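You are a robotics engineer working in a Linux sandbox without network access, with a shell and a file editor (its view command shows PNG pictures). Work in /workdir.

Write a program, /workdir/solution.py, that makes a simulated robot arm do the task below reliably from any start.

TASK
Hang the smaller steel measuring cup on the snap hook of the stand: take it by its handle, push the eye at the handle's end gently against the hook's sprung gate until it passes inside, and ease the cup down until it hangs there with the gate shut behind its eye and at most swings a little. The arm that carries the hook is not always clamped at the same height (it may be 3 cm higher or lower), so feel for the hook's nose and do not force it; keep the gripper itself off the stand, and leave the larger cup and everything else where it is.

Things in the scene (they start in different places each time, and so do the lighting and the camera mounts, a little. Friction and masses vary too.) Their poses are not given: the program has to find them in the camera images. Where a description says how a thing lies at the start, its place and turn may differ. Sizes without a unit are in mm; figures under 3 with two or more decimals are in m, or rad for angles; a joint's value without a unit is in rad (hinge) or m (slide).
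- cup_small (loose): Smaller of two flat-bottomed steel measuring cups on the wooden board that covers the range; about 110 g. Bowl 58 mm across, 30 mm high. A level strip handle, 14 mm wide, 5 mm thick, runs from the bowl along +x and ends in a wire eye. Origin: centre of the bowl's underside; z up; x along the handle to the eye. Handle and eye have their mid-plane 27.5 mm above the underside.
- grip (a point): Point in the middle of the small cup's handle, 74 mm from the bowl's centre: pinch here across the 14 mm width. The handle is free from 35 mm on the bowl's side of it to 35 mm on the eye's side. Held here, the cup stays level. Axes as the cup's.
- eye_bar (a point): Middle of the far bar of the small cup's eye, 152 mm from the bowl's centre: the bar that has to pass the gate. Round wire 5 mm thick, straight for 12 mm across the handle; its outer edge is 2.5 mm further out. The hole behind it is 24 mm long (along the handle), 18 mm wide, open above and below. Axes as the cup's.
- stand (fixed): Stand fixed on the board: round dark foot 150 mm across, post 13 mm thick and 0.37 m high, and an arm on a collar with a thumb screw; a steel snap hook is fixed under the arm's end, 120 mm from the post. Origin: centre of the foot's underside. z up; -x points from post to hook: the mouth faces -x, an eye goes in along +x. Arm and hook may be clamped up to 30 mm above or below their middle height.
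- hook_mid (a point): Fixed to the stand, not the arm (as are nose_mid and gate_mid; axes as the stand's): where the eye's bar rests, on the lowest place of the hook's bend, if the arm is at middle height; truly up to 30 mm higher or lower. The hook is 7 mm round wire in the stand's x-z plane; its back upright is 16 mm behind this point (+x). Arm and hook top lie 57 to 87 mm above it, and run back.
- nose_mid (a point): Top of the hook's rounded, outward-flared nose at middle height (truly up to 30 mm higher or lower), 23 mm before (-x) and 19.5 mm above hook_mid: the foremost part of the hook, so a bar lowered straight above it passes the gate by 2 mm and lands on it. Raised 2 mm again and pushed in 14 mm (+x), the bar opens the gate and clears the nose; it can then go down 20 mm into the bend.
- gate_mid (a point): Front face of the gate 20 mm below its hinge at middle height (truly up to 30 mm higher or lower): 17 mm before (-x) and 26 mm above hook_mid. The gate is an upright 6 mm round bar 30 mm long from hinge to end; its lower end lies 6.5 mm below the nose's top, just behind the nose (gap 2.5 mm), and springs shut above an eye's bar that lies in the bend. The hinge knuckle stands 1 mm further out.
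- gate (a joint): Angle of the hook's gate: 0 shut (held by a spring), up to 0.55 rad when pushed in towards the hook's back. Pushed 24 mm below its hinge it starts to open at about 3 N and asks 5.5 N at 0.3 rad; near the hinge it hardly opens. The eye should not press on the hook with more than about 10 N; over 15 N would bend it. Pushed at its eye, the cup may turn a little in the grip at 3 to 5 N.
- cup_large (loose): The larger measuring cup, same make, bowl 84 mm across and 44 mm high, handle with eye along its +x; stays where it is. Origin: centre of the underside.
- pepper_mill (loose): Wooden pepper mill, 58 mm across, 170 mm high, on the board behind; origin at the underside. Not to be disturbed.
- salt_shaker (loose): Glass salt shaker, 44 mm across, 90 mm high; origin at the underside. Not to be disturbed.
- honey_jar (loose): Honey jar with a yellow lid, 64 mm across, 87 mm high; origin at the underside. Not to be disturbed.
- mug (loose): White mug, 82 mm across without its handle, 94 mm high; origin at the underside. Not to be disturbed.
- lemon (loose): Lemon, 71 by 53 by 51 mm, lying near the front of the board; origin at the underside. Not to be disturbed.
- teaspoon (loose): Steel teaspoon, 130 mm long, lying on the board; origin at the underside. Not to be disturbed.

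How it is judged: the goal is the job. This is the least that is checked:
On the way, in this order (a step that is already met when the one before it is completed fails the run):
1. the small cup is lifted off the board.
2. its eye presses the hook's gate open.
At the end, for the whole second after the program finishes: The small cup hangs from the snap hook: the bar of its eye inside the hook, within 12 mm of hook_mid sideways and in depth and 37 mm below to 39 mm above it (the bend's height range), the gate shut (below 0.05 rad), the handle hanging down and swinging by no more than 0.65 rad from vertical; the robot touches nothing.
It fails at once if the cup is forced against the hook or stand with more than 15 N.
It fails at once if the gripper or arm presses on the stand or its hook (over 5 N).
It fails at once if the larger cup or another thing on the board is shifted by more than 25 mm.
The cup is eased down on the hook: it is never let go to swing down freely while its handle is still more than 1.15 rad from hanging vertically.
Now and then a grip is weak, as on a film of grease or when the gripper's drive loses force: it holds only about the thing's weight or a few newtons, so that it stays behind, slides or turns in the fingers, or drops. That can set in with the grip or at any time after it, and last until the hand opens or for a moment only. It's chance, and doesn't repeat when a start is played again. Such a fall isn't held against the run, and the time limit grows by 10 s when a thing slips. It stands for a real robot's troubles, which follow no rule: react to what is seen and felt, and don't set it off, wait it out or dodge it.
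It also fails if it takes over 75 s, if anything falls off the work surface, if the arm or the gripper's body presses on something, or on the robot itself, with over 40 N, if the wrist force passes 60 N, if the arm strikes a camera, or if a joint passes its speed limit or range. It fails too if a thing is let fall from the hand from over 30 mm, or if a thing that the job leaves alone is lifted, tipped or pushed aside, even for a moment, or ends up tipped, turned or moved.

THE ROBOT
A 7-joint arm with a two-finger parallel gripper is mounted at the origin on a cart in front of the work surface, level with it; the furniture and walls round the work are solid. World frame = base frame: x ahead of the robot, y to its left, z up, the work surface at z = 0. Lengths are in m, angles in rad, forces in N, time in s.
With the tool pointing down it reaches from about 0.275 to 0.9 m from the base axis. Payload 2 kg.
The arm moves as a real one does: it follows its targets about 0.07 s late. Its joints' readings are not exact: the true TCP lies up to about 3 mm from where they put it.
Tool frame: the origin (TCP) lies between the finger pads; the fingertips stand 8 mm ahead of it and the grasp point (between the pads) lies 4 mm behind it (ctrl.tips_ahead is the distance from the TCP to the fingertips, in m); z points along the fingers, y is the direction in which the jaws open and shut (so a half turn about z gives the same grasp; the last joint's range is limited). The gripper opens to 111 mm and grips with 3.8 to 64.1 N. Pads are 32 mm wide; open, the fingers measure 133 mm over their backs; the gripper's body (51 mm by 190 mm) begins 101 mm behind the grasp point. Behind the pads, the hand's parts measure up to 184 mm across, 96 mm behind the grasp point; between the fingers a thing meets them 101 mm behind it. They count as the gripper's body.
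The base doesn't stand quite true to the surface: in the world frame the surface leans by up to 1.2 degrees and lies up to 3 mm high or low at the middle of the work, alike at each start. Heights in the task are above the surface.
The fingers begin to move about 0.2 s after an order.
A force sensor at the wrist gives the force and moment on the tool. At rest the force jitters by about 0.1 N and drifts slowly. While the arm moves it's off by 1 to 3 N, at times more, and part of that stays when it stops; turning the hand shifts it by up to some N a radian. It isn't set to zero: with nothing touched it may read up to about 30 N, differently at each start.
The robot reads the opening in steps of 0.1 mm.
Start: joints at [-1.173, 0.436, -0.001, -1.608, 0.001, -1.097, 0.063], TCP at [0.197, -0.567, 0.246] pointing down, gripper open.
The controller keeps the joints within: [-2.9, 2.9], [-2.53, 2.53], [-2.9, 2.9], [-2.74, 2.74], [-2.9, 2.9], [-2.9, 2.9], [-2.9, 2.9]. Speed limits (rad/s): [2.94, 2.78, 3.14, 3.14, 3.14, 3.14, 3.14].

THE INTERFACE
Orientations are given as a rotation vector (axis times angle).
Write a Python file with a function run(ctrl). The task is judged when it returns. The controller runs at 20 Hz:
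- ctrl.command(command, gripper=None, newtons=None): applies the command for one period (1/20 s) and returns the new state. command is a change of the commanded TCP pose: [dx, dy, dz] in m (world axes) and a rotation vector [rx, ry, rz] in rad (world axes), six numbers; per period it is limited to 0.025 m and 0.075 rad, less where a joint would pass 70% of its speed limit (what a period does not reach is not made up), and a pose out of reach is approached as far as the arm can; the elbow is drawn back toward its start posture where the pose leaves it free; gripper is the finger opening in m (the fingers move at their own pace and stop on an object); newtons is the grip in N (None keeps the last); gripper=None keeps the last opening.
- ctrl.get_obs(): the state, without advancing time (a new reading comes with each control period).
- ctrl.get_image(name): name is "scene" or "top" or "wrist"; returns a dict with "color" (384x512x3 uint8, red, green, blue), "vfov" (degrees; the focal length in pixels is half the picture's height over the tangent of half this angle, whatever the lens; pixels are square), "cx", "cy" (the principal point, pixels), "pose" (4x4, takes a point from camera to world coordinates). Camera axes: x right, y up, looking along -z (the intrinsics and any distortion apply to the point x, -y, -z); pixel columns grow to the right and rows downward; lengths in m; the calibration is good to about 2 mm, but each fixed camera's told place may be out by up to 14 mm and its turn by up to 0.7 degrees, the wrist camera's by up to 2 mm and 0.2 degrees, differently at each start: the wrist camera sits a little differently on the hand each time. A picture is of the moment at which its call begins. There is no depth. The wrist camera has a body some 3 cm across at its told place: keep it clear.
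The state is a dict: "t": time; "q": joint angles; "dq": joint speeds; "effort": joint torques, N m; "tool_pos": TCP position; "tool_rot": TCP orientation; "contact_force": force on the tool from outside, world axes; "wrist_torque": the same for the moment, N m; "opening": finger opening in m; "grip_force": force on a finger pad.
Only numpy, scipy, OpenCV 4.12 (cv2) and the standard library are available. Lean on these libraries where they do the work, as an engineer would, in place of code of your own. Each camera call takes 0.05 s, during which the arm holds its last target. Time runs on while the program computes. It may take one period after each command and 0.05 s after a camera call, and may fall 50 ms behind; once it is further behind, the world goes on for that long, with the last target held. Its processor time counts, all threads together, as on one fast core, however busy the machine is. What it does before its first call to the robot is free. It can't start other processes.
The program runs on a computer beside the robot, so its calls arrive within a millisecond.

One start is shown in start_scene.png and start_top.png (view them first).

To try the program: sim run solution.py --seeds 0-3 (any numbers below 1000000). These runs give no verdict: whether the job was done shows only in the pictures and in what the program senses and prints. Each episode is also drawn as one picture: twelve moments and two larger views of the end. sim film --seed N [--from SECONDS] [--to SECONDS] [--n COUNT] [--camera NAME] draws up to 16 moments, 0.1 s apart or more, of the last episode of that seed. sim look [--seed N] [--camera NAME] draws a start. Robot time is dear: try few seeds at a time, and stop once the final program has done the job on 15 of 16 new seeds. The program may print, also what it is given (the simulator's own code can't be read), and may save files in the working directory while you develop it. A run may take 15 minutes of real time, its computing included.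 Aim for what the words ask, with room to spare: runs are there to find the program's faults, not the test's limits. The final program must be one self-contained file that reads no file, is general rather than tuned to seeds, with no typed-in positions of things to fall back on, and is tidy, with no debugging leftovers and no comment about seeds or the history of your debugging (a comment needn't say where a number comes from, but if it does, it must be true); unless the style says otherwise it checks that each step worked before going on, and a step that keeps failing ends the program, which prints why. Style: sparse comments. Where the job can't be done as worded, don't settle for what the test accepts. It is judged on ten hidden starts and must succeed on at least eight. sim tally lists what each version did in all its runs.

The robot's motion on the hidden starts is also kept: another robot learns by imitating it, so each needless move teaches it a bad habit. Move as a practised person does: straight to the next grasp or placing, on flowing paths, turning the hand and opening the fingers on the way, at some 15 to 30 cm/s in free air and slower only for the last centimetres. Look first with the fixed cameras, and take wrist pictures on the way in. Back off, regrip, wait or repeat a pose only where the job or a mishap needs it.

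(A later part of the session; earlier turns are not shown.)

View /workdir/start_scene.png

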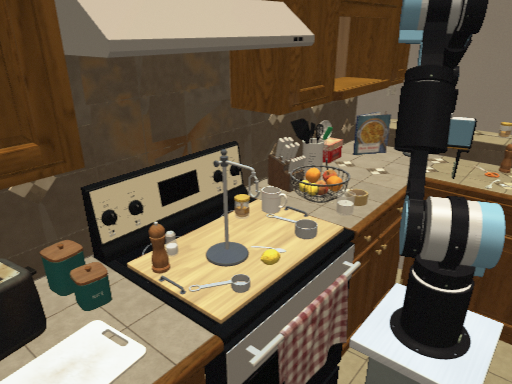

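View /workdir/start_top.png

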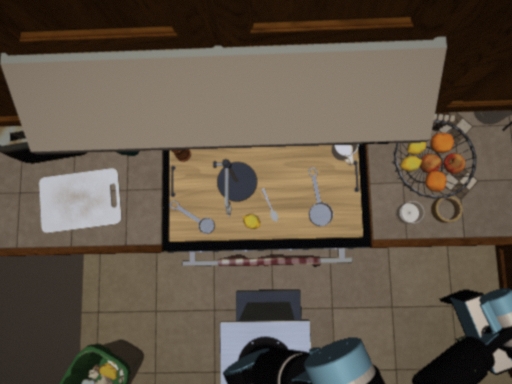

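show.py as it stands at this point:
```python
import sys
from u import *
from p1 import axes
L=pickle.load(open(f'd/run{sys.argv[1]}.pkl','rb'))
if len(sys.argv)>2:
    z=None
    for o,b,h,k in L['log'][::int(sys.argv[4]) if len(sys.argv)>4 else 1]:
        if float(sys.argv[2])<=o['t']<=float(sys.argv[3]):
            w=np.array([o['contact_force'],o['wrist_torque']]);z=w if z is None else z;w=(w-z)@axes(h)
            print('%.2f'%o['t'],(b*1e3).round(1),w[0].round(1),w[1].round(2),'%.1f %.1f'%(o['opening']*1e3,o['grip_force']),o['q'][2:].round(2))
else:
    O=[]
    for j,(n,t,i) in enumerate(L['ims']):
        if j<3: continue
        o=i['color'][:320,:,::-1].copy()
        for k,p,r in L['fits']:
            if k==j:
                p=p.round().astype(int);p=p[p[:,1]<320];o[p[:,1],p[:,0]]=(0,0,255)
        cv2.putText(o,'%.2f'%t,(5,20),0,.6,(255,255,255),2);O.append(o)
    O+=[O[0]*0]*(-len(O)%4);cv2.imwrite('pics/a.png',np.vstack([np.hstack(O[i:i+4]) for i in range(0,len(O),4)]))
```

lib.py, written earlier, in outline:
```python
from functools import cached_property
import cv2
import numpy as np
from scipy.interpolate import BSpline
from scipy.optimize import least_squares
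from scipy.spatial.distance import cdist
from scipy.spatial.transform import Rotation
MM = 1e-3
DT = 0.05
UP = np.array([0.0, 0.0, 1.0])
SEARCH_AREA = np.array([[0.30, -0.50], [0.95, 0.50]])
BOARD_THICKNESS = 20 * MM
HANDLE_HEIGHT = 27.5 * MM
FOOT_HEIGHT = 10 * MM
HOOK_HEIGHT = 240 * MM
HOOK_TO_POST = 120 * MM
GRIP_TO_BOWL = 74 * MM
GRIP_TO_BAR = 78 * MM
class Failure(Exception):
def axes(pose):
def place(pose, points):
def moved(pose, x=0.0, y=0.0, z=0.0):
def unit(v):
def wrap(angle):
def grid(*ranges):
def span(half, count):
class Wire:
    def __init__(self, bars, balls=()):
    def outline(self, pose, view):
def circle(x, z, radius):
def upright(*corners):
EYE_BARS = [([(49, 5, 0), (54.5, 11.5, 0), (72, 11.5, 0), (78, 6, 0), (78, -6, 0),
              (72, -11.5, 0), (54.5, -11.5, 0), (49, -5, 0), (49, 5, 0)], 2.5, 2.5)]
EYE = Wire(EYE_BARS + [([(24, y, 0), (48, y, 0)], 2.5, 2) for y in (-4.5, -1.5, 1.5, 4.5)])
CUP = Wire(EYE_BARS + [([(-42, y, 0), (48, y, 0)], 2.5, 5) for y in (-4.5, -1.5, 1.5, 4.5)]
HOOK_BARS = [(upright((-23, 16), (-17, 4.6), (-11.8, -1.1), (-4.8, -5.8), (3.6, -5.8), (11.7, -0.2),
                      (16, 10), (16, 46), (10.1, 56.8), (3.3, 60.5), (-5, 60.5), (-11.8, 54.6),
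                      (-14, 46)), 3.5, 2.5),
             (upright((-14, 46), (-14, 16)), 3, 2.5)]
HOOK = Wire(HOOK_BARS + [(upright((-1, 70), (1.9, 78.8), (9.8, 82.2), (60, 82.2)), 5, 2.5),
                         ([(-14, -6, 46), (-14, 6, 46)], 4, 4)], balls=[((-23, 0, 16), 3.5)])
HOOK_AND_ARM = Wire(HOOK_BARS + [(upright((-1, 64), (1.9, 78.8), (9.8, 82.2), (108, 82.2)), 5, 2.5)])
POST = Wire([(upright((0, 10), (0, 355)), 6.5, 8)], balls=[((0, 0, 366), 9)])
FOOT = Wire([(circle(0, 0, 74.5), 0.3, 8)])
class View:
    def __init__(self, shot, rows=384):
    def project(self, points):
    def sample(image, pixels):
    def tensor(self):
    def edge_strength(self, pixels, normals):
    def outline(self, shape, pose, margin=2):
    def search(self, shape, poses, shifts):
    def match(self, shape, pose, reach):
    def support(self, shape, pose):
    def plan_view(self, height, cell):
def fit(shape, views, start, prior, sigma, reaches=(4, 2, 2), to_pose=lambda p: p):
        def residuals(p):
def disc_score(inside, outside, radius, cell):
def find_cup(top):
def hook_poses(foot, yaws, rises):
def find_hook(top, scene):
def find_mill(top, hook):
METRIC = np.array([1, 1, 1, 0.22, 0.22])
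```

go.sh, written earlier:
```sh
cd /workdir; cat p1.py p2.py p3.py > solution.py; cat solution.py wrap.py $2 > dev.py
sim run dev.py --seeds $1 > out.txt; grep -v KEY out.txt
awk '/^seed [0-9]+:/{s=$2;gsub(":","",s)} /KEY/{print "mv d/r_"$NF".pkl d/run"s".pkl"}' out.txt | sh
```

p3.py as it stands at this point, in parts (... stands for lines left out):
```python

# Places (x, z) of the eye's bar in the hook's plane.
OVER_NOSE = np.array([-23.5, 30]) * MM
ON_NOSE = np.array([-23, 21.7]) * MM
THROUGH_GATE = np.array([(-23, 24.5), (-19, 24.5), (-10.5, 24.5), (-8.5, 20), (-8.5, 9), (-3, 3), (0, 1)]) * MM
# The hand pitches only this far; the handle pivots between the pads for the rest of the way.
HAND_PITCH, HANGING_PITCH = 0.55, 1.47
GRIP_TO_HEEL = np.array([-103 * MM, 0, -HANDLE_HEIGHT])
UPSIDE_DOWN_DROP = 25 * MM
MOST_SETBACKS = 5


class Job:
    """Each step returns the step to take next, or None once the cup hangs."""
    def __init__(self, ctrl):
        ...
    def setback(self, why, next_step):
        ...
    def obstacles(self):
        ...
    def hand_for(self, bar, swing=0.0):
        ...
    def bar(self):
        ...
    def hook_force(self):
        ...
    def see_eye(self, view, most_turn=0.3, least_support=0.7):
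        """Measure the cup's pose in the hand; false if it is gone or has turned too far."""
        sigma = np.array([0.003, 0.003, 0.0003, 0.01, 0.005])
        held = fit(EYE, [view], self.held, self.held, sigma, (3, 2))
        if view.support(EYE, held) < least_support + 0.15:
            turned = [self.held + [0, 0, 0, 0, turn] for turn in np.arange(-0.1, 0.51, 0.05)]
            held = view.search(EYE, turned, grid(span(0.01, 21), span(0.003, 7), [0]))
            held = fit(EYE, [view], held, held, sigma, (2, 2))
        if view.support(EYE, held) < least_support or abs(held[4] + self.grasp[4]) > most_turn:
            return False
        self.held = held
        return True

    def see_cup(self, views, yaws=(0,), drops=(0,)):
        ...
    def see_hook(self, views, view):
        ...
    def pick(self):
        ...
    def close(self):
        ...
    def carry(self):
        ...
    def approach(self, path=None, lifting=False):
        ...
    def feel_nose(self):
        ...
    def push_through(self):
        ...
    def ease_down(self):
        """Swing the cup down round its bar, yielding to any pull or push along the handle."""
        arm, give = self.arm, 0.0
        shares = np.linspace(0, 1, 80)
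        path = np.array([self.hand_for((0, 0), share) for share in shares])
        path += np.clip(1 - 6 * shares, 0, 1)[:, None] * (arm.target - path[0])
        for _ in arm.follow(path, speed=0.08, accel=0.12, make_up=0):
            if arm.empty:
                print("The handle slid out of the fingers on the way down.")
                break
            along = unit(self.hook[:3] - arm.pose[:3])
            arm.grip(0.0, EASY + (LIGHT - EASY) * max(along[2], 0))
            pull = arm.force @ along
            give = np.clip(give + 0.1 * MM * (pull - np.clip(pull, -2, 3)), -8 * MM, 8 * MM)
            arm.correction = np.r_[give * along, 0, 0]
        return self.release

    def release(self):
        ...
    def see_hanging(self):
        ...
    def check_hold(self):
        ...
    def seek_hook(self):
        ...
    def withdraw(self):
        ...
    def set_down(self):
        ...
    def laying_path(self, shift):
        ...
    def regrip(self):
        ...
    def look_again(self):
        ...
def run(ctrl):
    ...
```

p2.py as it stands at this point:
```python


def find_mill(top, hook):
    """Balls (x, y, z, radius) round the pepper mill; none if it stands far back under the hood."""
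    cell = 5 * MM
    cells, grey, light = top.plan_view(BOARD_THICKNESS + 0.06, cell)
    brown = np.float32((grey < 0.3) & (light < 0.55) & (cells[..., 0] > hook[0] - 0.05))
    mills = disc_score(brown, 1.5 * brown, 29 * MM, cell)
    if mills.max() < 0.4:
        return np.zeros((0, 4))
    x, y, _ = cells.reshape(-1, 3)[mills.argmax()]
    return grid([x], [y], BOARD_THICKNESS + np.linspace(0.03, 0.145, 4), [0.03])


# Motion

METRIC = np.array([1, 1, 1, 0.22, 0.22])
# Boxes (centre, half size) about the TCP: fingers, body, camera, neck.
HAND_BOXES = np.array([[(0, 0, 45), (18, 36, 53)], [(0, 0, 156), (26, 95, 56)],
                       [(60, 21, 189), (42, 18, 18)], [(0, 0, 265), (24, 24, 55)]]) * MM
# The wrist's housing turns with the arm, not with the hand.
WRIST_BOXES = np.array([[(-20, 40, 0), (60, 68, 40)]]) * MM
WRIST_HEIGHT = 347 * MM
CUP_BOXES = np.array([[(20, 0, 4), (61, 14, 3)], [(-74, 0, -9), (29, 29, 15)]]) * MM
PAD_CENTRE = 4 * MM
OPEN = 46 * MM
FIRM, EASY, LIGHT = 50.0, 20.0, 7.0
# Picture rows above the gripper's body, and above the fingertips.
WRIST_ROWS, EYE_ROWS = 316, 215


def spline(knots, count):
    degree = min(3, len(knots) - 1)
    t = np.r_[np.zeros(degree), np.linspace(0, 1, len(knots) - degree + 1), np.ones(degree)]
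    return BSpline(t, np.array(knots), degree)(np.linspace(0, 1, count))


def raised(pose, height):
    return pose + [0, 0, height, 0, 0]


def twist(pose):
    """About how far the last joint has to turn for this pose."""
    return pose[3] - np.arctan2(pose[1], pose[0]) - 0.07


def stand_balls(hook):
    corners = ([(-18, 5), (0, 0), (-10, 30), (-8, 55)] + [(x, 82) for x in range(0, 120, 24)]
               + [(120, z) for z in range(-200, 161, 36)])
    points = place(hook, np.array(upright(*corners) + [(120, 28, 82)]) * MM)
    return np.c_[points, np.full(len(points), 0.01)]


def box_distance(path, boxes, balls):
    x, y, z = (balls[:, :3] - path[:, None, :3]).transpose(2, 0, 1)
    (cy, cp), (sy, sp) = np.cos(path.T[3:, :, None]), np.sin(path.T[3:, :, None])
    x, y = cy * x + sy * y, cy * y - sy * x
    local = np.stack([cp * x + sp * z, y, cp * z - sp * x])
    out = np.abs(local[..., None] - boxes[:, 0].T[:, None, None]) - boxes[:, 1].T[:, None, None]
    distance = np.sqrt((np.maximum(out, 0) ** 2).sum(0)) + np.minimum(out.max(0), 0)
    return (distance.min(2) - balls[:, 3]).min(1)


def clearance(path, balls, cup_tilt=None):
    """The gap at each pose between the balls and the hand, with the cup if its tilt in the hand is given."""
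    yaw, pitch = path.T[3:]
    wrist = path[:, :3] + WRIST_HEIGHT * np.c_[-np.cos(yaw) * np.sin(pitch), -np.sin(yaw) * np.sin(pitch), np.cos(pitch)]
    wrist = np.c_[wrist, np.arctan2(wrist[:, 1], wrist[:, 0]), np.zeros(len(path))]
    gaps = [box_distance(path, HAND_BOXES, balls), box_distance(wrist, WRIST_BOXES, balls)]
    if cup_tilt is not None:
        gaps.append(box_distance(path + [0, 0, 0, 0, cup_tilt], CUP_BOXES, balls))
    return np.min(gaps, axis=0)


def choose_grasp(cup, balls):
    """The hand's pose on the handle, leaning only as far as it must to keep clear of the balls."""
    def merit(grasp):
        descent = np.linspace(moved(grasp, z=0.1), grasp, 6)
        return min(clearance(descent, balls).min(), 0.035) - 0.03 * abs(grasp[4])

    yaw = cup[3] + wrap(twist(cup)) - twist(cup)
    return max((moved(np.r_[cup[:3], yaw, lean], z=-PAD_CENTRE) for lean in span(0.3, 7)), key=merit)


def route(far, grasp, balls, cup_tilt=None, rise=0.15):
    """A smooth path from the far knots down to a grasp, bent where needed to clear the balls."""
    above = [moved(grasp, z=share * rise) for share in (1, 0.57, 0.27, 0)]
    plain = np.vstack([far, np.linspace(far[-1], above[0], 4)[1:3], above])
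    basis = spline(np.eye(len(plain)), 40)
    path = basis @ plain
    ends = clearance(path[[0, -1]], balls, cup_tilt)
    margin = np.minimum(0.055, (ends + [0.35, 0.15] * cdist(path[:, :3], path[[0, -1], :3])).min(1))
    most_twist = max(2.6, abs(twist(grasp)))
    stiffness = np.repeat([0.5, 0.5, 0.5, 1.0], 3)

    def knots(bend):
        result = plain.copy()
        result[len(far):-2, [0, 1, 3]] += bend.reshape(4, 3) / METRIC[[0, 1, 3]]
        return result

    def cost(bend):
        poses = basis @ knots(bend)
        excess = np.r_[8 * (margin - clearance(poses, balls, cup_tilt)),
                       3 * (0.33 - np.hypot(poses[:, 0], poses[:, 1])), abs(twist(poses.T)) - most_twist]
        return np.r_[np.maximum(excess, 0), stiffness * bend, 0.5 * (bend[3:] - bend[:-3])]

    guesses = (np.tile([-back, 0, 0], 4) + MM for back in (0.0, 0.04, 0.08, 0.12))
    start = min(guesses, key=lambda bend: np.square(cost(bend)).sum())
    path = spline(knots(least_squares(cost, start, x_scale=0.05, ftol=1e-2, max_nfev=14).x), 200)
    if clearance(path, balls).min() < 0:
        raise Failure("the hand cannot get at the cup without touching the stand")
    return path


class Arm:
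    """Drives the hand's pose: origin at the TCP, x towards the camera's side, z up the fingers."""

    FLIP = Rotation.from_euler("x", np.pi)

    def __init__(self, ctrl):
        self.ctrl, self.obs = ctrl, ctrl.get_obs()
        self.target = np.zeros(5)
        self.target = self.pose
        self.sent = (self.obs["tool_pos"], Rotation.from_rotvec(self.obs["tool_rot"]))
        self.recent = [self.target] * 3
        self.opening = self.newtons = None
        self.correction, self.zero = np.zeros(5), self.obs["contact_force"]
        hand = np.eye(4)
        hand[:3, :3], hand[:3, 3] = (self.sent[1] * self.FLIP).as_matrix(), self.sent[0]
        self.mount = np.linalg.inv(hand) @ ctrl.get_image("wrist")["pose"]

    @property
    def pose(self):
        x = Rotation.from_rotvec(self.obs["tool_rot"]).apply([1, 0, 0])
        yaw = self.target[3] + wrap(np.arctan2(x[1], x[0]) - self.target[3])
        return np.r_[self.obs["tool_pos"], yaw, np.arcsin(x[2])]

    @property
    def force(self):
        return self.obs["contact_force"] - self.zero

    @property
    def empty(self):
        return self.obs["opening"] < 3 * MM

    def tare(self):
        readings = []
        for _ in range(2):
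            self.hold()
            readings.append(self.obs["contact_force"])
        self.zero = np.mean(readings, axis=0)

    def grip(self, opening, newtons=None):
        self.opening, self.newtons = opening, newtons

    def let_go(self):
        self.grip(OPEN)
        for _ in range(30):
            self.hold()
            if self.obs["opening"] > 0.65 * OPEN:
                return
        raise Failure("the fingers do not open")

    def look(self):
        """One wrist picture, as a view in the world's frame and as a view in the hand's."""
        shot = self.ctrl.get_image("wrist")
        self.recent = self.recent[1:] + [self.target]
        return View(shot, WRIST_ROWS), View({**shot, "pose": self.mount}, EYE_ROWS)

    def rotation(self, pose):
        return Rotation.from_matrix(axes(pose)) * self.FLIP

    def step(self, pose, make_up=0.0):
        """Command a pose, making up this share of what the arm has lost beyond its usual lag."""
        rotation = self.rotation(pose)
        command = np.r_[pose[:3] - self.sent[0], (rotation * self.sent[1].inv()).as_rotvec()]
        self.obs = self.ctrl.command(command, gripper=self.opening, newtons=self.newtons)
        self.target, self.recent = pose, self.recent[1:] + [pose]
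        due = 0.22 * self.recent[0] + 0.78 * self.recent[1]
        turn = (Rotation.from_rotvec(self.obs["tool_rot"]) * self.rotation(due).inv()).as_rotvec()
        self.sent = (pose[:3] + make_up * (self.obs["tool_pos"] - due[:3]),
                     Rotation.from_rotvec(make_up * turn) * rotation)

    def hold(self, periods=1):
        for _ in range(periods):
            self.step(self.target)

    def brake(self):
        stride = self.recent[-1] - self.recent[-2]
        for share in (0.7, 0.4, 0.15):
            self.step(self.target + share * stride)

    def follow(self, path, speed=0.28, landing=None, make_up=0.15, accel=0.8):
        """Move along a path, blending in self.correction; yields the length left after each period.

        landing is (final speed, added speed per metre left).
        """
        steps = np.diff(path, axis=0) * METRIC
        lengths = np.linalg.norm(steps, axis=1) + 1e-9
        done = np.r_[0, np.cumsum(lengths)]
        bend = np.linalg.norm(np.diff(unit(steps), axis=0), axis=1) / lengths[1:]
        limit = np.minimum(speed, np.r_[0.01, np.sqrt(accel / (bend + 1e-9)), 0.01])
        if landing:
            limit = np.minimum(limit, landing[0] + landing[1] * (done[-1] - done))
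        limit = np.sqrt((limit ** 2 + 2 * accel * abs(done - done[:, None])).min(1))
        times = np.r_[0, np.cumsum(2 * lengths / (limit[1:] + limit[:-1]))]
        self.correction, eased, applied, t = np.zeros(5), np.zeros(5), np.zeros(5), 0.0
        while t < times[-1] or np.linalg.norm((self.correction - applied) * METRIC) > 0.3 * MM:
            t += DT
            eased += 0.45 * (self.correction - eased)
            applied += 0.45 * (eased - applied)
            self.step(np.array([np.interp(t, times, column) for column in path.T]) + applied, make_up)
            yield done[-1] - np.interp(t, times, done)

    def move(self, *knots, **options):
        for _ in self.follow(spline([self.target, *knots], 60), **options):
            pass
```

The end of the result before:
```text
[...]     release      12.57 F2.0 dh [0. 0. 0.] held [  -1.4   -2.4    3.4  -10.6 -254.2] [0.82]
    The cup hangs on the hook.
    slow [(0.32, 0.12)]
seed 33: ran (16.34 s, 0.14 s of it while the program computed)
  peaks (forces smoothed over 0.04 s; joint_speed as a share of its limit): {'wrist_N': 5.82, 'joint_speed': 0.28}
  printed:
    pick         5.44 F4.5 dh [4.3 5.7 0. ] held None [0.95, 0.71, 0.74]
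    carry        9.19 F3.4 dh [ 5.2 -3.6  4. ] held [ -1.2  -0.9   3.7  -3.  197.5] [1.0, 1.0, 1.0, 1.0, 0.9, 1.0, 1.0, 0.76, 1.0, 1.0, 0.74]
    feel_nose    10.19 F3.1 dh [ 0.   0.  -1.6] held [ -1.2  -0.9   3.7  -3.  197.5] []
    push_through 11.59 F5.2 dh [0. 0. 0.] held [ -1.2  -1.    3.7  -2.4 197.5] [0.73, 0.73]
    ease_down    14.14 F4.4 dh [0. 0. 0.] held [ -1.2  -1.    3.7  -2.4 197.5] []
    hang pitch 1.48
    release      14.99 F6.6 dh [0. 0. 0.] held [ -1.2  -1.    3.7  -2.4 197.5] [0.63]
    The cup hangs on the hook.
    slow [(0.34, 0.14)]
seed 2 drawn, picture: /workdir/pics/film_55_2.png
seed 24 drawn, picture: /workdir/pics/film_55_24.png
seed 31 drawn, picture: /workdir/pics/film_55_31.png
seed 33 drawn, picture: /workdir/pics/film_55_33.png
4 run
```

```bash
cd /workdir; python3 show.py 31; python3 show.py 2 9.7 13.6 2; python3 show.py 33 13.6 15; python3 show.py 31 3.5 4.8
```

View /workdir/pics/a.png

```text
9.77 [-2.6  0.1  1.7] [0. 0. 0.] [0. 0. 0.] 13.5 50.0 [-0.02 -1.92  0.01 -0.97  0.17]
9.92 [ 0.  -0.   0.1] [-0.6 -0.2  1.3] [0.   0.01 0.  ] 13.8 15.5 [-0.03 -1.92  0.01 -0.96  0.17]
10.02 [1.  0.2 0.1] [-1.3  0.1  3. ] [-0.04 -0.02 -0.01] 13.9 15.4 [-0.03 -1.93  0.01 -0.95  0.17]
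10.12 [ 1.1  0.3 -0.7] [-0.3 -0.1  1.1] [ 0.03  0.15 -0.  ] 13.9 6.6 [-0.03 -1.94  0.01 -0.93  0.17]
10.22 [ 1.   0.5 -2. ] [-0.2 -0.1  0.8] [-0.    0.06  0.  ] 13.9 14.8 [-0.04 -1.95  0.01 -0.91  0.18]
10.32 [ 1.4  0.5 -3.6] [-0.1 -0.1 -0. ] [-0.01  0.1   0.  ] 13.9 14.4 [-0.04 -1.97  0.   -0.87  0.18]
10.42 [ 2.3  0.5 -5.4] [-1.4 -0.1  2.8] [-0.01  0.05  0.  ] 13.9 13.8 [-0.05 -1.99 -0.   -0.84  0.18]
10.52 [ 3.7  0.5 -7.4] [-0.4  0.5  2.3] [-0.02  0.04 -0.01] 13.9 13.2 [-0.06 -2.01 -0.01 -0.79  0.19]
10.62 [ 5.2  0.4 -9.3] [-0.4  0.1  2.3] [-0.06  0.08 -0.03] 13.9 12.5 [-0.07 -2.03 -0.01 -0.74  0.2 ]
10.72 [  6.8   0.4 -11.2] [-0.6  0.8  2.8] [-0.06  0.1  -0.02] 13.9 11.9 [-0.07 -2.05 -0.02 -0.7   0.21]
10.82 [  8.7   0.4 -12.9] [-0.6 -0.6  3.1] [-0.05  0.13 -0.03] 13.9 11.3 [-0.08 -2.07 -0.03 -0.65  0.22]
10.92 [ 10.8   0.4 -14.5] [-1.  -0.2  3.4] [-0.05  0.16 -0.02] 13.9 10.8 [-0.09 -2.09 -0.04 -0.6   0.23]
11.02 [ 13.    0.4 -15.8] [-1.2  0.1  2.7] [-0.02  0.23  0.  ] 13.9 10.2 [-0.1  -2.11 -0.05 -0.55  0.24]
11.12 [ 15.4   0.4 -16.4] [-2.1  0.3  2.9] [-0.01  0.25  0.  ] 13.9 9.8 [-0.11 -2.13 -0.06 -0.5   0.25]
11.22 [ 18.    0.4 -17. ] [-1.1  0.3  3.4] [-0.02  0.28 -0.01] 13.9 9.3 [-0.13 -2.15 -0.07 -0.45  0.26]
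11.32 [ 20.6   0.4 -17.9] [-1.6  0.   2.8] [-0.02  0.31 -0.01] 13.9 8.9 [-0.14 -2.17 -0.09 -0.4   0.28]
11.42 [ 23.3   0.3 -18.6] [-0.4  0.4  3.1] [-0.03  0.34 -0.01] 13.9 8.5 [-0.16 -2.18 -0.1  -0.35  0.3 ]
11.52 [ 26.1   0.3 -19.1] [-0.8  0.   2.3] [-0.02  0.37 -0.  ] 13.9 8.2 [-0.18 -2.2  -0.11 -0.3   0.31]
11.62 [ 29.    0.3 -19.3] [-0.9  0.5  2.2] [-0.02  0.4  -0.  ] 13.9 7.8 [-0.21 -2.21 -0.13 -0.25  0.33]
11.72 [ 31.9   0.2 -19.3] [-1.1  0.8  3.2] [-0.02  0.47 -0.01] 13.9 7.6 [-0.24 -2.23 -0.14 -0.2   0.34]
11.82 [ 34.7   0.2 -19.2] [-0.9 -0.5  3.8] [-0.07  0.43 -0.04] 13.9 7.4 [-0.27 -2.24 -0.14 -0.16  0.35]
11.92 [ 37.2   0.3 -19.1] [-1.3 -0.   3.6] [-0.08  0.45 -0.06] 13.9 7.2 [-0.3  -2.24 -0.14 -0.12  0.36]
12.02 [ 39.4   0.6 -18.8] [-1.6 -0.4  3.4] [-0.09  0.44 -0.07] 13.9 7.2 [-0.33 -2.25 -0.14 -0.09  0.36]
12.12 [ 41.1   0.7 -18.6] [-1.1 -0.4  3.5] [-0.09  0.39 -0.07] 13.9 7.1 [-0.34 -2.25 -0.13 -0.06  0.35]
12.22 [ 42.5   0.6 -18.4] [-0.7 -0.3  5. ] [-0.07  0.27 -0.05] 13.9 7.1 [-0.35 -2.25 -0.12 -0.05  0.34]
12.32 [ 43.5   0.5 -18.4] [-1.1  0.2  6.4] [-0.02  0.09  0.01] 13.9 7.0 [-0.36 -2.25 -0.11 -0.04  0.33]
12.42 [ 43.6   0.4 -18.4] [-0.9  0.9  6.3] [0.04 0.1  0.08] 13.9 7.0 [-0.36 -2.25 -0.1  -0.04  0.32]
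12.52 [ 43.6   0.3 -18.4] [-0.7  0.9  5.8] [0.09 0.12 0.13] 13.9 7.0 [-0.36 -2.25 -0.09 -0.04  0.32]
12.62 [ 43.5  -0.  -18.4] [-0.4  0.7  4.6] [0.05 0.27 0.09] 13.9 7.0 [-0.36 -2.25 -0.08 -0.05  0.31]
12.72 [ 43.1  -0.3 -18.3] [-0.2  0.1  2.6] [-0.01  0.54  0.01] 13.9 7.0 [-0.36 -2.25 -0.07 -0.05  0.3 ]
12.82 [ 42.7  -0.5 -18.2] [-0.8  0.2  1. ] [-0.02  0.75 -0.  ] 13.9 7.0 [-0.37 -2.25 -0.06 -0.05  0.29]
12.92 [ 42.6  -0.4 -18. ] [-1.   0.2  0.7] [-0.01  0.77 -0.01] 13.9 7.0 [-0.37 -2.24 -0.05 -0.05  0.28]
13.02 [ 42.9  -0.2 -17.6] [-0.8  0.   2.1] [-0.01  0.61  0.  ] 20.3 0.0 [-0.37 -2.24 -0.05 -0.05  0.28]
13.12 [ 43.5   0.  -16.9] [-0.2  0.3  2. ] [0.   0.56 0.01] 41.0 0.0 [-0.37 -2.24 -0.04 -0.05  0.27]
13.22 [ 42.9  -0.1 -16.5] [0.6 0.  1.4] [0.02 0.51 0.01] 45.4 0.0 [-0.38 -2.24 -0.03 -0.06  0.27]
13.32 [ 36.6  -1.4 -13.9] [0.3 1.1 1.5] [-0.02  0.58 -0.01] 45.9 0.0 [-0.41 -2.26 -0.03 -0.06  0.27]
13.42 [22.9 -2.3 -7.9] [-1.1 -0.2  2.1] [-0.02  0.6  -0.01] 46.0 0.0 [-0.47 -2.27 -0.02 -0.08  0.27]
13.52 [ 8.5 -1.   0.1] [-1.4  0.3  2.5] [-0.02  0.64  0.  ] 46.0 0.0 [-0.52 -2.29 -0.02 -0.09  0.28]
13.64 [ 37.2   0.3 -25.4] [0. 0. 0.] [0. 0. 0.] 13.9 7.5 [-0.36 -2.05 -0.22 -0.27  0.67]
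13.69 [ 38.8   0.3 -25.4] [ 0.5 -0.5  0.1] [-0.01 -0.05 -0.01] 13.9 7.4 [-0.38 -2.05 -0.22 -0.25  0.67]
13.74 [ 40.4   0.3 -25.3] [ 0.6 -1.1  0.4] [-0.04 -0.08 -0.03] 13.9 7.3 [-0.39 -2.05 -0.22 -0.23  0.68]
13.79 [ 41.8   0.4 -25.2] [ 1.1 -0.8  0.4] [-0.03 -0.09 -0.04] 13.9 7.3 [-0.41 -2.06 -0.22 -0.21  0.68]
13.84 [ 43.1   0.5 -25.1] [ 0.9 -0.5  0.7] [-0.03 -0.05 -0.03] 13.9 7.2 [-0.42 -2.06 -0.22 -0.2   0.69]
13.89 [ 44.4   0.6 -24.9] [ 0.5 -0.5  0.7] [-0.03 -0.06 -0.03] 13.9 7.1 [-0.44 -2.06 -0.22 -0.18  0.69]
13.94 [ 45.5   0.7 -24.7] [ 0.5 -0.3  1.4] [-0.03 -0.11 -0.02] 13.9 7.1 [-0.45 -2.06 -0.22 -0.17  0.69]
13.99 [ 46.5   0.8 -24.6] [ 0.5 -0.4  2.1] [-0.01 -0.15 -0.01] 13.9 7.1 [-0.46 -2.06 -0.22 -0.16  0.69]
14.04 [ 47.4   0.7 -24.5] [0.5 0.1 2.2] [ 0.01 -0.21  0.01] 13.9 7.1 [-0.47 -2.06 -0.21 -0.15  0.69]
14.09 [ 48.3   0.6 -24.4] [0.2 0.4 2.6] [ 0.02 -0.27  0.02] 13.9 7.0 [-0.47 -2.06 -0.21 -0.14  0.69]
14.14 [ 48.9   0.6 -24.3] [0.4 0.4 2.9] [ 0.04 -0.27  0.05] 13.9 7.0 [-0.48 -2.06 -0.21 -0.14  0.69]
14.19 [ 49.4   0.5 -24.2] [1.1 0.6 4. ] [ 0.08 -0.4   0.07] 13.9 7.0 [-0.48 -2.06 -0.2  -0.14  0.68]
14.24 [ 49.7   0.4 -24.2] [1.5 0.8 5.5] [ 0.11 -0.64  0.12] 13.9 7.0 [-0.48 -2.06 -0.2  -0.14  0.68]
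14.29 [ 49.7   0.3 -24.2] [1.1 0.7 4.7] [ 0.14 -0.52  0.16] 13.9 7.0 [-0.48 -2.06 -0.19 -0.14  0.68]
14.34 [ 49.6   0.3 -24.2] [1.1 0.8 3.8] [ 0.14 -0.38  0.16] 13.9 7.0 [-0.48 -2.06 -0.19 -0.14  0.67]
14.39 [ 49.6   0.3 -24.2] [1.7 0.  0.5] [0.05 0.03 0.04] 20.3 0.0 [-0.48 -2.06 -0.19 -0.14  0.67]
14.44 [ 49.2  -0.3 -24.6] [ 1.3 -0.2 -0.4] [0.03 0.06 0.03] 31.8 0.0 [-0.48 -2.06 -0.18 -0.14  0.67]
14.49 [ 48.8  -0.8 -24.9] [ 1.7 -0.  -0.3] [0.04 0.03 0.03] 41.0 0.0 [-0.48 -2.06 -0.18 -0.14  0.66]
14.54 [ 48.7  -1.1 -25. ] [ 2.  -0.  -0.8] [0.04 0.   0.03] 44.3 0.0 [-0.49 -2.06 -0.18 -0.14  0.66]
14.59 [ 48.3  -1.2 -24.7] [ 2.7 -0.  -1.1] [ 0.05 -0.02  0.03] 45.4 0.0 [-0.49 -2.06 -0.17 -0.14  0.66]
14.64 [ 46.5  -1.4 -23.9] [ 2.1  0.  -1.9] [ 0.05 -0.01  0.03] 45.8 0.0 [-0.5  -2.07 -0.17 -0.14  0.66]
14.69 [ 42.5  -1.8 -22.4] [ 3.3  0.3 -1.5] [0.03 0.04 0.02] 45.9 0.0 [-0.52 -2.08 -0.17 -0.15  0.66]
14.74 [ 36.3  -2.2 -19.8] [ 1.4 -0.  -0.8] [0.03 0.06 0.02] 46.0 0.0 [-0.54 -2.09 -0.16 -0.15  0.67]
14.79 [ 28.9  -2.  -16.3] [ 1.2  0.7 -0.9] [0.04 0.07 0.03] 46.0 0.0 [-0.55 -2.1  -0.16 -0.16  0.67]
14.84 [ 21.4  -1.2 -12.3] [1.1 0.2 0. ] [0.04 0.08 0.03] 46.0 0.0 [-0.57 -2.11 -0.16 -0.16  0.68]
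14.89 [14.2 -0.1 -8.2] [ 1.3 -0.4  0.8] [0.04 0.09 0.03] 46.0 0.0 [-0.59 -2.11 -0.16 -0.16  0.68]
14.94 [ 7.7  1.1 -4.5] [ 2.  -0.3  1. ] [0.04 0.11 0.03] 46.0 0.0 [-0.6  -2.12 -0.15 -0.17  0.68]
14.99 [ 2.7  2.2 -1.7] [ 1.  -0.2  0.3] [0.04 0.11 0.03] 46.0 0.0 [-0.61 -2.12 -0.15 -0.17  0.68]
3.52 [0. 0. 0.] [0. 0. 0.] [0. 0. 0.] 46.0 0.0 [ 0.27 -2.03  0.21 -0.39 -0.99]
3.57 [0. 0. 0.] [ 1.1 -0.9  0.8] [ 0.    0.01 -0.  ] 46.0 0.0 [ 0.27 -2.03  0.21 -0.39 -0.99]
3.62 [0. 0. 0.] [ 0.5 -0.3  0.7] [-0.   -0.    0.01] 46.0 0.0 [ 0.27 -2.03  0.21 -0.38 -0.99]
3.67 [0. 0. 0.] [0.5 0.  0.4] [-0.01 -0.01  0.  ] 46.0 0.0 [ 0.27 -2.03  0.21 -0.38 -1.  ]
3.72 [0. 0. 0.] [1.3 0.2 0.8] [-0.01 -0.01  0.  ] 46.0 0.0 [ 0.26 -2.03  0.21 -0.37 -1.  ]
3.77 [0. 0. 0.] [0.9 0.3 1. ] [-0.01 -0.02 -0.  ] 46.0 0.0 [ 0.26 -2.03  0.22 -0.37 -1.  ]
3.82 [0. 0. 0.] [0.5 0.1 0.8] [-0.02 -0.   -0.01] 46.0 0.0 [ 0.26 -2.03  0.22 -0.37 -1.  ]
3.87 [0. 0. 0.] [0.8 0.3 0.7] [-0.02 -0.   -0.  ] 46.0 0.0 [ 0.26 -2.03  0.22 -0.37 -1.01]
3.92 [0. 0. 0.] [0.8 0.2 0.6] [-0.    0.    0.01] 46.0 0.0 [ 0.26 -2.03  0.22 -0.37 -1.01]
3.97 [0. 0. 0.] [0.6 0.3 0.9] [-0.   -0.02 -0.  ] 46.0 0.0 [ 0.26 -2.03  0.23 -0.37 -1.01]
4.02 [0. 0. 0.] [0.8 0.1 0.9] [-0.02 -0.01 -0.01] 46.0 0.0 [ 0.25 -2.02  0.23 -0.37 -1.01]
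4.07 [0. 0. 0.] [ 0.8 -0.1  0.6] [-0.   -0.01 -0.  ] 39.6 0.0 [ 0.25 -2.02  0.23 -0.37 -1.01]
4.12 [0. 0. 0.] [ 0.8 -0.   0.9] [-0.01 -0.01 -0.  ] 28.1 0.0 [ 0.25 -2.02  0.23 -0.37 -1.02]
4.17 [0. 0. 0.] [0.2 0.3 0.6] [-0.13 -0.   -0.05] 14.6 1.8 [ 0.25 -2.02  0.23 -0.37 -1.02]
4.22 [0. 0. 0.] [0.7 0.2 0.3] [-0.02  0.05  0.01] 13.5 49.8 [ 0.25 -2.02  0.24 -0.37 -1.02]
4.27 [ -24.2  -40.8 -216.7] [ 1.2 -0.   0.4] [-0.05 -0.07  0.  ] 13.5 49.8 [ 0.25 -2.02  0.24 -0.37 -1.02]
4.32 [ -24.3  -40.7 -216.7] [ 0.9  0.1 -1.7] [-0.01 -0.03 -0.02] 13.5 49.8 [ 0.24 -2.02  0.24 -0.37 -1.02]
4.37 [ -25.1  -40.4 -216.5] [ 0.5  0.4 -2. ] [-0.04  0.01 -0.  ] 13.5 49.8 [ 0.24 -2.02  0.24 -0.38 -1.03]
4.42 [ -26.6  -40.1 -215.3] [ 0.8 -0.3 -2. ] [-0.01  0.    0.01] 13.5 49.8 [ 0.24 -2.02  0.24 -0.39 -1.03]
4.47 [ -28.3  -39.9 -211.8] [ 1.3  0.5 -2.2] [ 0.01 -0.    0.01] 13.5 49.8 [ 0.24 -2.02  0.25 -0.4  -1.03]
4.52 [ -30.2  -40.3 -205.4] [ 2.   0.3 -1.6] [-0.01 -0.03  0.  ] 13.5 49.8 [ 0.24 -2.02  0.25 -0.42 -1.03]
4.62 [ -32.3  -45.  -192.8] [ 1.5 -1.2 -0.2] [-0.1  -0.17 -0.04] 13.5 49.8 [ 0.24 -2.02  0.25 -0.45 -1.04]
4.67 [ -35.2  -50.2 -172.3] [ 2.6 -0.5 -1.4] [-0.03 -0.12 -0.02] 13.5 49.8 [ 0.23 -2.02  0.25 -0.47 -1.04]
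4.72 [ -38.3  -51.4 -164.3] [ 2.   0.6 -1.8] [ 0.04 -0.01  0.01] 13.5 49.8 [ 0.23 -2.02  0.26 -0.49 -1.05]
4.77 [ -44.2  -52.1 -154.8] [ 0.4  0.3 -2. ] [0.02 0.06 0.01] 13.5 49.8 [ 0.23 -2.02  0.26 -0.52 -1.06]
```

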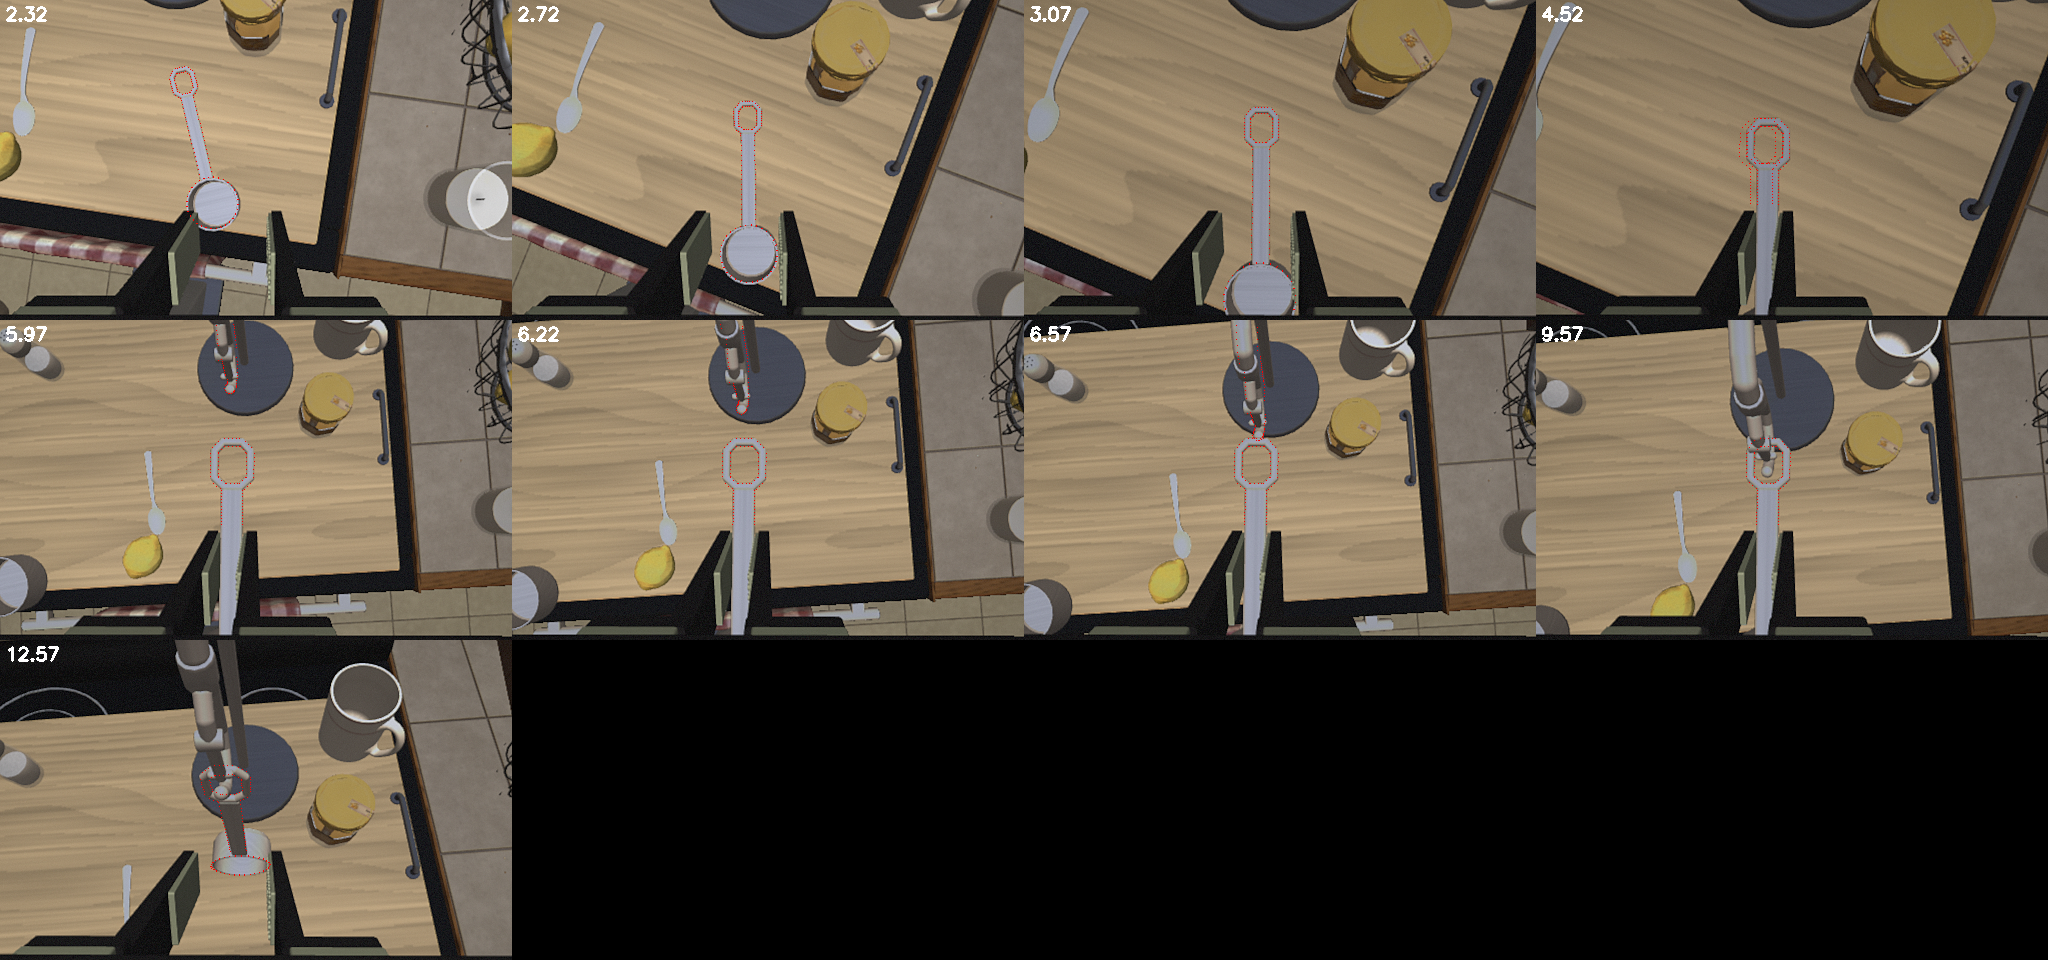

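```bash
cd /workdir; python3 - <<'E'
s=open('p3.py').read()
s=s.replace('''        held = fit(EYE, [view], self.held, self.held, sigma, (3, 2))
''','''        held = view.search(EYE, [self.held], grid(span(0.004, 9), span(0.004, 9), [0]))
        held = fit(EYE, [view], held, held, sigma, (2, 2))
''').replace("grid(span(0.01, 21), span(0.003, 7), [0])","grid(span(0.01, 21), span(0.004, 9), [0])")
s=s.replace("self.hand_for((0, 0), share) for","self.hand_for((0, SLACK * share), share) for").replace("GRIP_TO_HEEL =","SLACK = 1.8 * MM\nGRIP_TO_HEEL =").replace("np.clip(pull, -2, 3)","np.clip(pull, -2, 2.5)")
open('p3.py','w').write(s)
s=open('p2.py').read()
s=s.replace("50.0, 20.0, 7.0","50.0, 20.0, 6.0");open('p2.py','w').write(s)
E
cat p1.py p2.py > lib.py; cat > t4.py <<'E'
from lib import *
import pickle
for s in (1,2,3,16,19,20,24,28,31,33):
    L=pickle.load(open(f'd/run{s}.pkl','rb'));V=[View(i,316) for n,t,i in L['ims']];h=L['log'][-1][2];c=find_cup(View(L['ims'][0][2]));R=[]
    def f(v,S,p,w):
        p=v.search(S,[p],grid(span(w,41),span(w,41),[0]));p=fit(S,[v],p,p,np.array([.01,.01,.002,.02,.002]));return v.support(S,p)
    hp=moved(h+[0,0,0,0,1.47],x=-.078)
    print(s,'hook true %.2f false %.2f'%(f(V[7],HOOK,h,.02),max(f(V[7],HOOK,moved(h,*d),.02) for d in [(0,.03),(0,-.03),(.03,0),(-.03,0),(0,.07),(0,-.07)])),
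     'cup false %.2f'%max(f(V[3],CUP,moved(c,*d),.044) for d in [(0,.1),(0,-.1),(.1,0),(-.1,0)]),'hang false %.2f'%max(f(V[-1],CUP,moved(hp,y=d),.006) for d in (.03,-.03,.06,-.06)))
E
python3 t4.py
inj(){ cat > inj.py <<E
_W = dict(on=None, done=False)
def _inject(k, t):
    n, t0 = _L.get('step', ('', 0))
    if not _W['done'] and _W['on'] is None and n == '$1' and t - t0 >= $2: _W['on'] = t; print('INJECT', t)
    if _W['on'] is not None and not _W['done']:
        if k['gripper'] > .02 or t - _W['on'] > $3: _W['done'] = True
        else: return {**k, $4}
    return k
E
}; declare -f inj > inj.sh
inj carry 1.2 99 "'newtons':3.8"; bash go.sh 4 inj.py
inj carry 0.7 0.3 "'gripper':.03"; bash go.sh 6 inj.py
inj feel_nose 0.1 99 "'newtons':3.8"; bash go.sh 8 inj.py
```

```text
1 hook true 0.88 false 0.44 cup false 0.27 hang false 0.20
2 hook true 1.00 false 0.30 cup false 0.31 hang false 0.15
3 hook true 0.93 false 0.46 cup false 0.25 hang false 0.23
16 hook true 0.94 false 0.71 cup false 0.38 hang false 0.21
19 hook true 0.90 false 0.58 cup false 0.35 hang false 0.20
20 hook true 0.90 false 0.47 cup false 0.35 hang false 0.16
24 hook true 0.89 false 0.65 cup false 0.37 hang false 0.20
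28 hook true 0.95 false 0.53 cup false 0.44 hang false 0.18
31 hook true 0.76 false 0.73 cup false 0.29 hang false 0.22
33 hook true 0.90 false 0.28 cup false 0.27 hang false 0.23
seed 4: ran (23.06 s, 0.11 s of it while the program computed)
  peaks (forces smoothed over 0.04 s; joint_speed as a share of its limit): {'wrist_N': 5.45, 'joint_speed': 0.42}
  printed:
    pick         4.56 F3.5 dh [ 6.4 -1.1  0. ] held None [0.87, 0.99, 0.97]
    INJECT 6.2083
    6.4 s: the grip gave way
    carry        6.41 F3.7 dh [0. 0. 0.] held [ 0.8 -1.   4.  -1.2 -0.1] [1.0, 1.0]
    check_hold   6.41 F0.0 dh [0. 0. 0.] held [ 0.8 -1.   4.  -1.2 -0.1] []
    set_down     11.11 F4.3 dh [0. 0. 0.] held [ 0.8 -1.   4.  -1.2 -0.1] []
    regrip       11.71 F3.7 dh [0. 0. 0.] held [ 0.8 -1.   4.  -1.2 -0.1] [1.0]
    carry        15.41 F4.3 dh [ 8.2 -3.8 -2.1] held [-0.9 -0.9  3.8  2.2 -0.3] [1.0, 1.0, 0.99, 0.99, 0.9, 1.0, 1.0, 0.62, 1.0, 1.0, 0.73]
    feel_nose    16.81 F2.5 dh [ 0.   0.  -6.5] held [-0.9 -0.9  3.8  2.2 -0.3] []
    push_through 18.21 F5.0 dh [0. 0. 0.] held [-1.3 -0.7  3.8  1.1 -0.3] [0.73, 0.73]
    ease_down    20.86 F3.2 dh [0. 0. 0.] held [-1.3 -0.7  3.8  1.1 -0.3] []
    hang pitch 1.42
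    release      21.71 F2.9 dh [0. 0. 0.] held [-1.3 -0.7  3.8  1.1 -0.3] [0.68]
    The cup hangs on the hook.
    slow [(0.31, 0.11)]
seed 4 drawn, picture: /workdir/pics/film_56_4.png
1 run
seed 6: ran (8.62 s, 0.12 s of it while the program computed)
  peaks (forces smoothed over 0.04 s; joint_speed as a share of its limit): {'wrist_N': 2.96, 'joint_speed': 0.26}
  printed:
    pick         3.67 F6.4 dh [2.2 5.1 0. ] held None [0.81, 0.75, 0.95]
    INJECT 4.775
    5.2 s: the grip gave way
    carry        5.17 F4.1 dh [0. 0. 0.] held [-0.3 -1.4  3.4 -2.6 -1. ] [1.0, 1.0]
    check_hold   5.17 F0.0 dh [0. 0. 0.] held [-0.3 -1.4  3.4 -2.6 -1. ] []
    set_down     5.67 F4.4 dh [0. 0. 0.] held [-0.3 -1.4  3.4 -2.6 -1. ] []
    Stopped: the small cup is not in sight.
    slow [(0.33, 0.12)]
seed 6 drawn, picture: /workdir/pics/film_57_6.png
1 run
seed 8: ran (31.07 s, 0.12 s of it while the program computed)
  peaks (forces smoothed over 0.04 s; joint_speed as a share of its limit): {'wrist_N': 6.15, 'joint_speed': 0.18}
  printed:
    pick         5.28 F8.3 dh [-1.  12.8  0. ] held None [0.96, 0.87, 0.58]
    carry        9.22 F4.7 dh [ 4.6 -0.6  1.6] held [-1.4 -0.3  3.4 -3.7 -5.7] [0.97, 0.97, 0.94, 0.94, 0.95, 0.94, 0.94, 0.91, 0.97, 0.97, 0.92]
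    INJECT 9.375
    11.2 s: the eye did not land on the hook's nose
    feel_nose    11.22 F1.0 dh [0. 0. 0.] held [-1.4 -0.3  3.4 -3.7 -5.7] []
    withdraw     13.68 F1.3 dh [0. 0. 0.] held [-1.4 -0.3  3.4 -3.7 -5.7] []
    set_down     18.82 F9.0 dh [0. 0. 0.] held [-1.4 -0.3  3.4 -3.7 -5.7] []
    regrip       19.48 F3.6 dh [0. 0. 0.] held [-1.4 -0.3  3.4 -3.7 -5.7] [1.0]
    carry        23.43 F4.9 dh [0.  0.  0.3] held [ 0.  -0.1  3.5 -7.8 -4.6] [0.98, 0.98, 0.93, 0.93, 0.95, 0.94, 0.94, 0.88, 0.98, 0.98, 0.92]
    feel_nose    24.73 F2.4 dh [ 0.   0.  -4.4] held [ 0.  -0.1  3.5 -7.8 -4.6] []
    push_through 26.18 F5.4 dh [0. 0. 0.] held [ 0.2 -0.1  3.5 -6.4 -4.8] [0.64, 0.64]
    ease_down    28.88 F3.6 dh [0. 0. 0.] held [ 0.2 -0.1  3.5 -6.4 -4.8] []
    hang pitch 1.43
    release      29.73 F4.0 dh [0. 0. 0.] held [ 0.2 -0.1  3.5 -6.4 -4.8] [0.75]
    The cup hangs on the hook.
    slow [(0.33, 0.12)]
seed 8 drawn, picture: /workdir/pics/film_58_8.png
1 run
```

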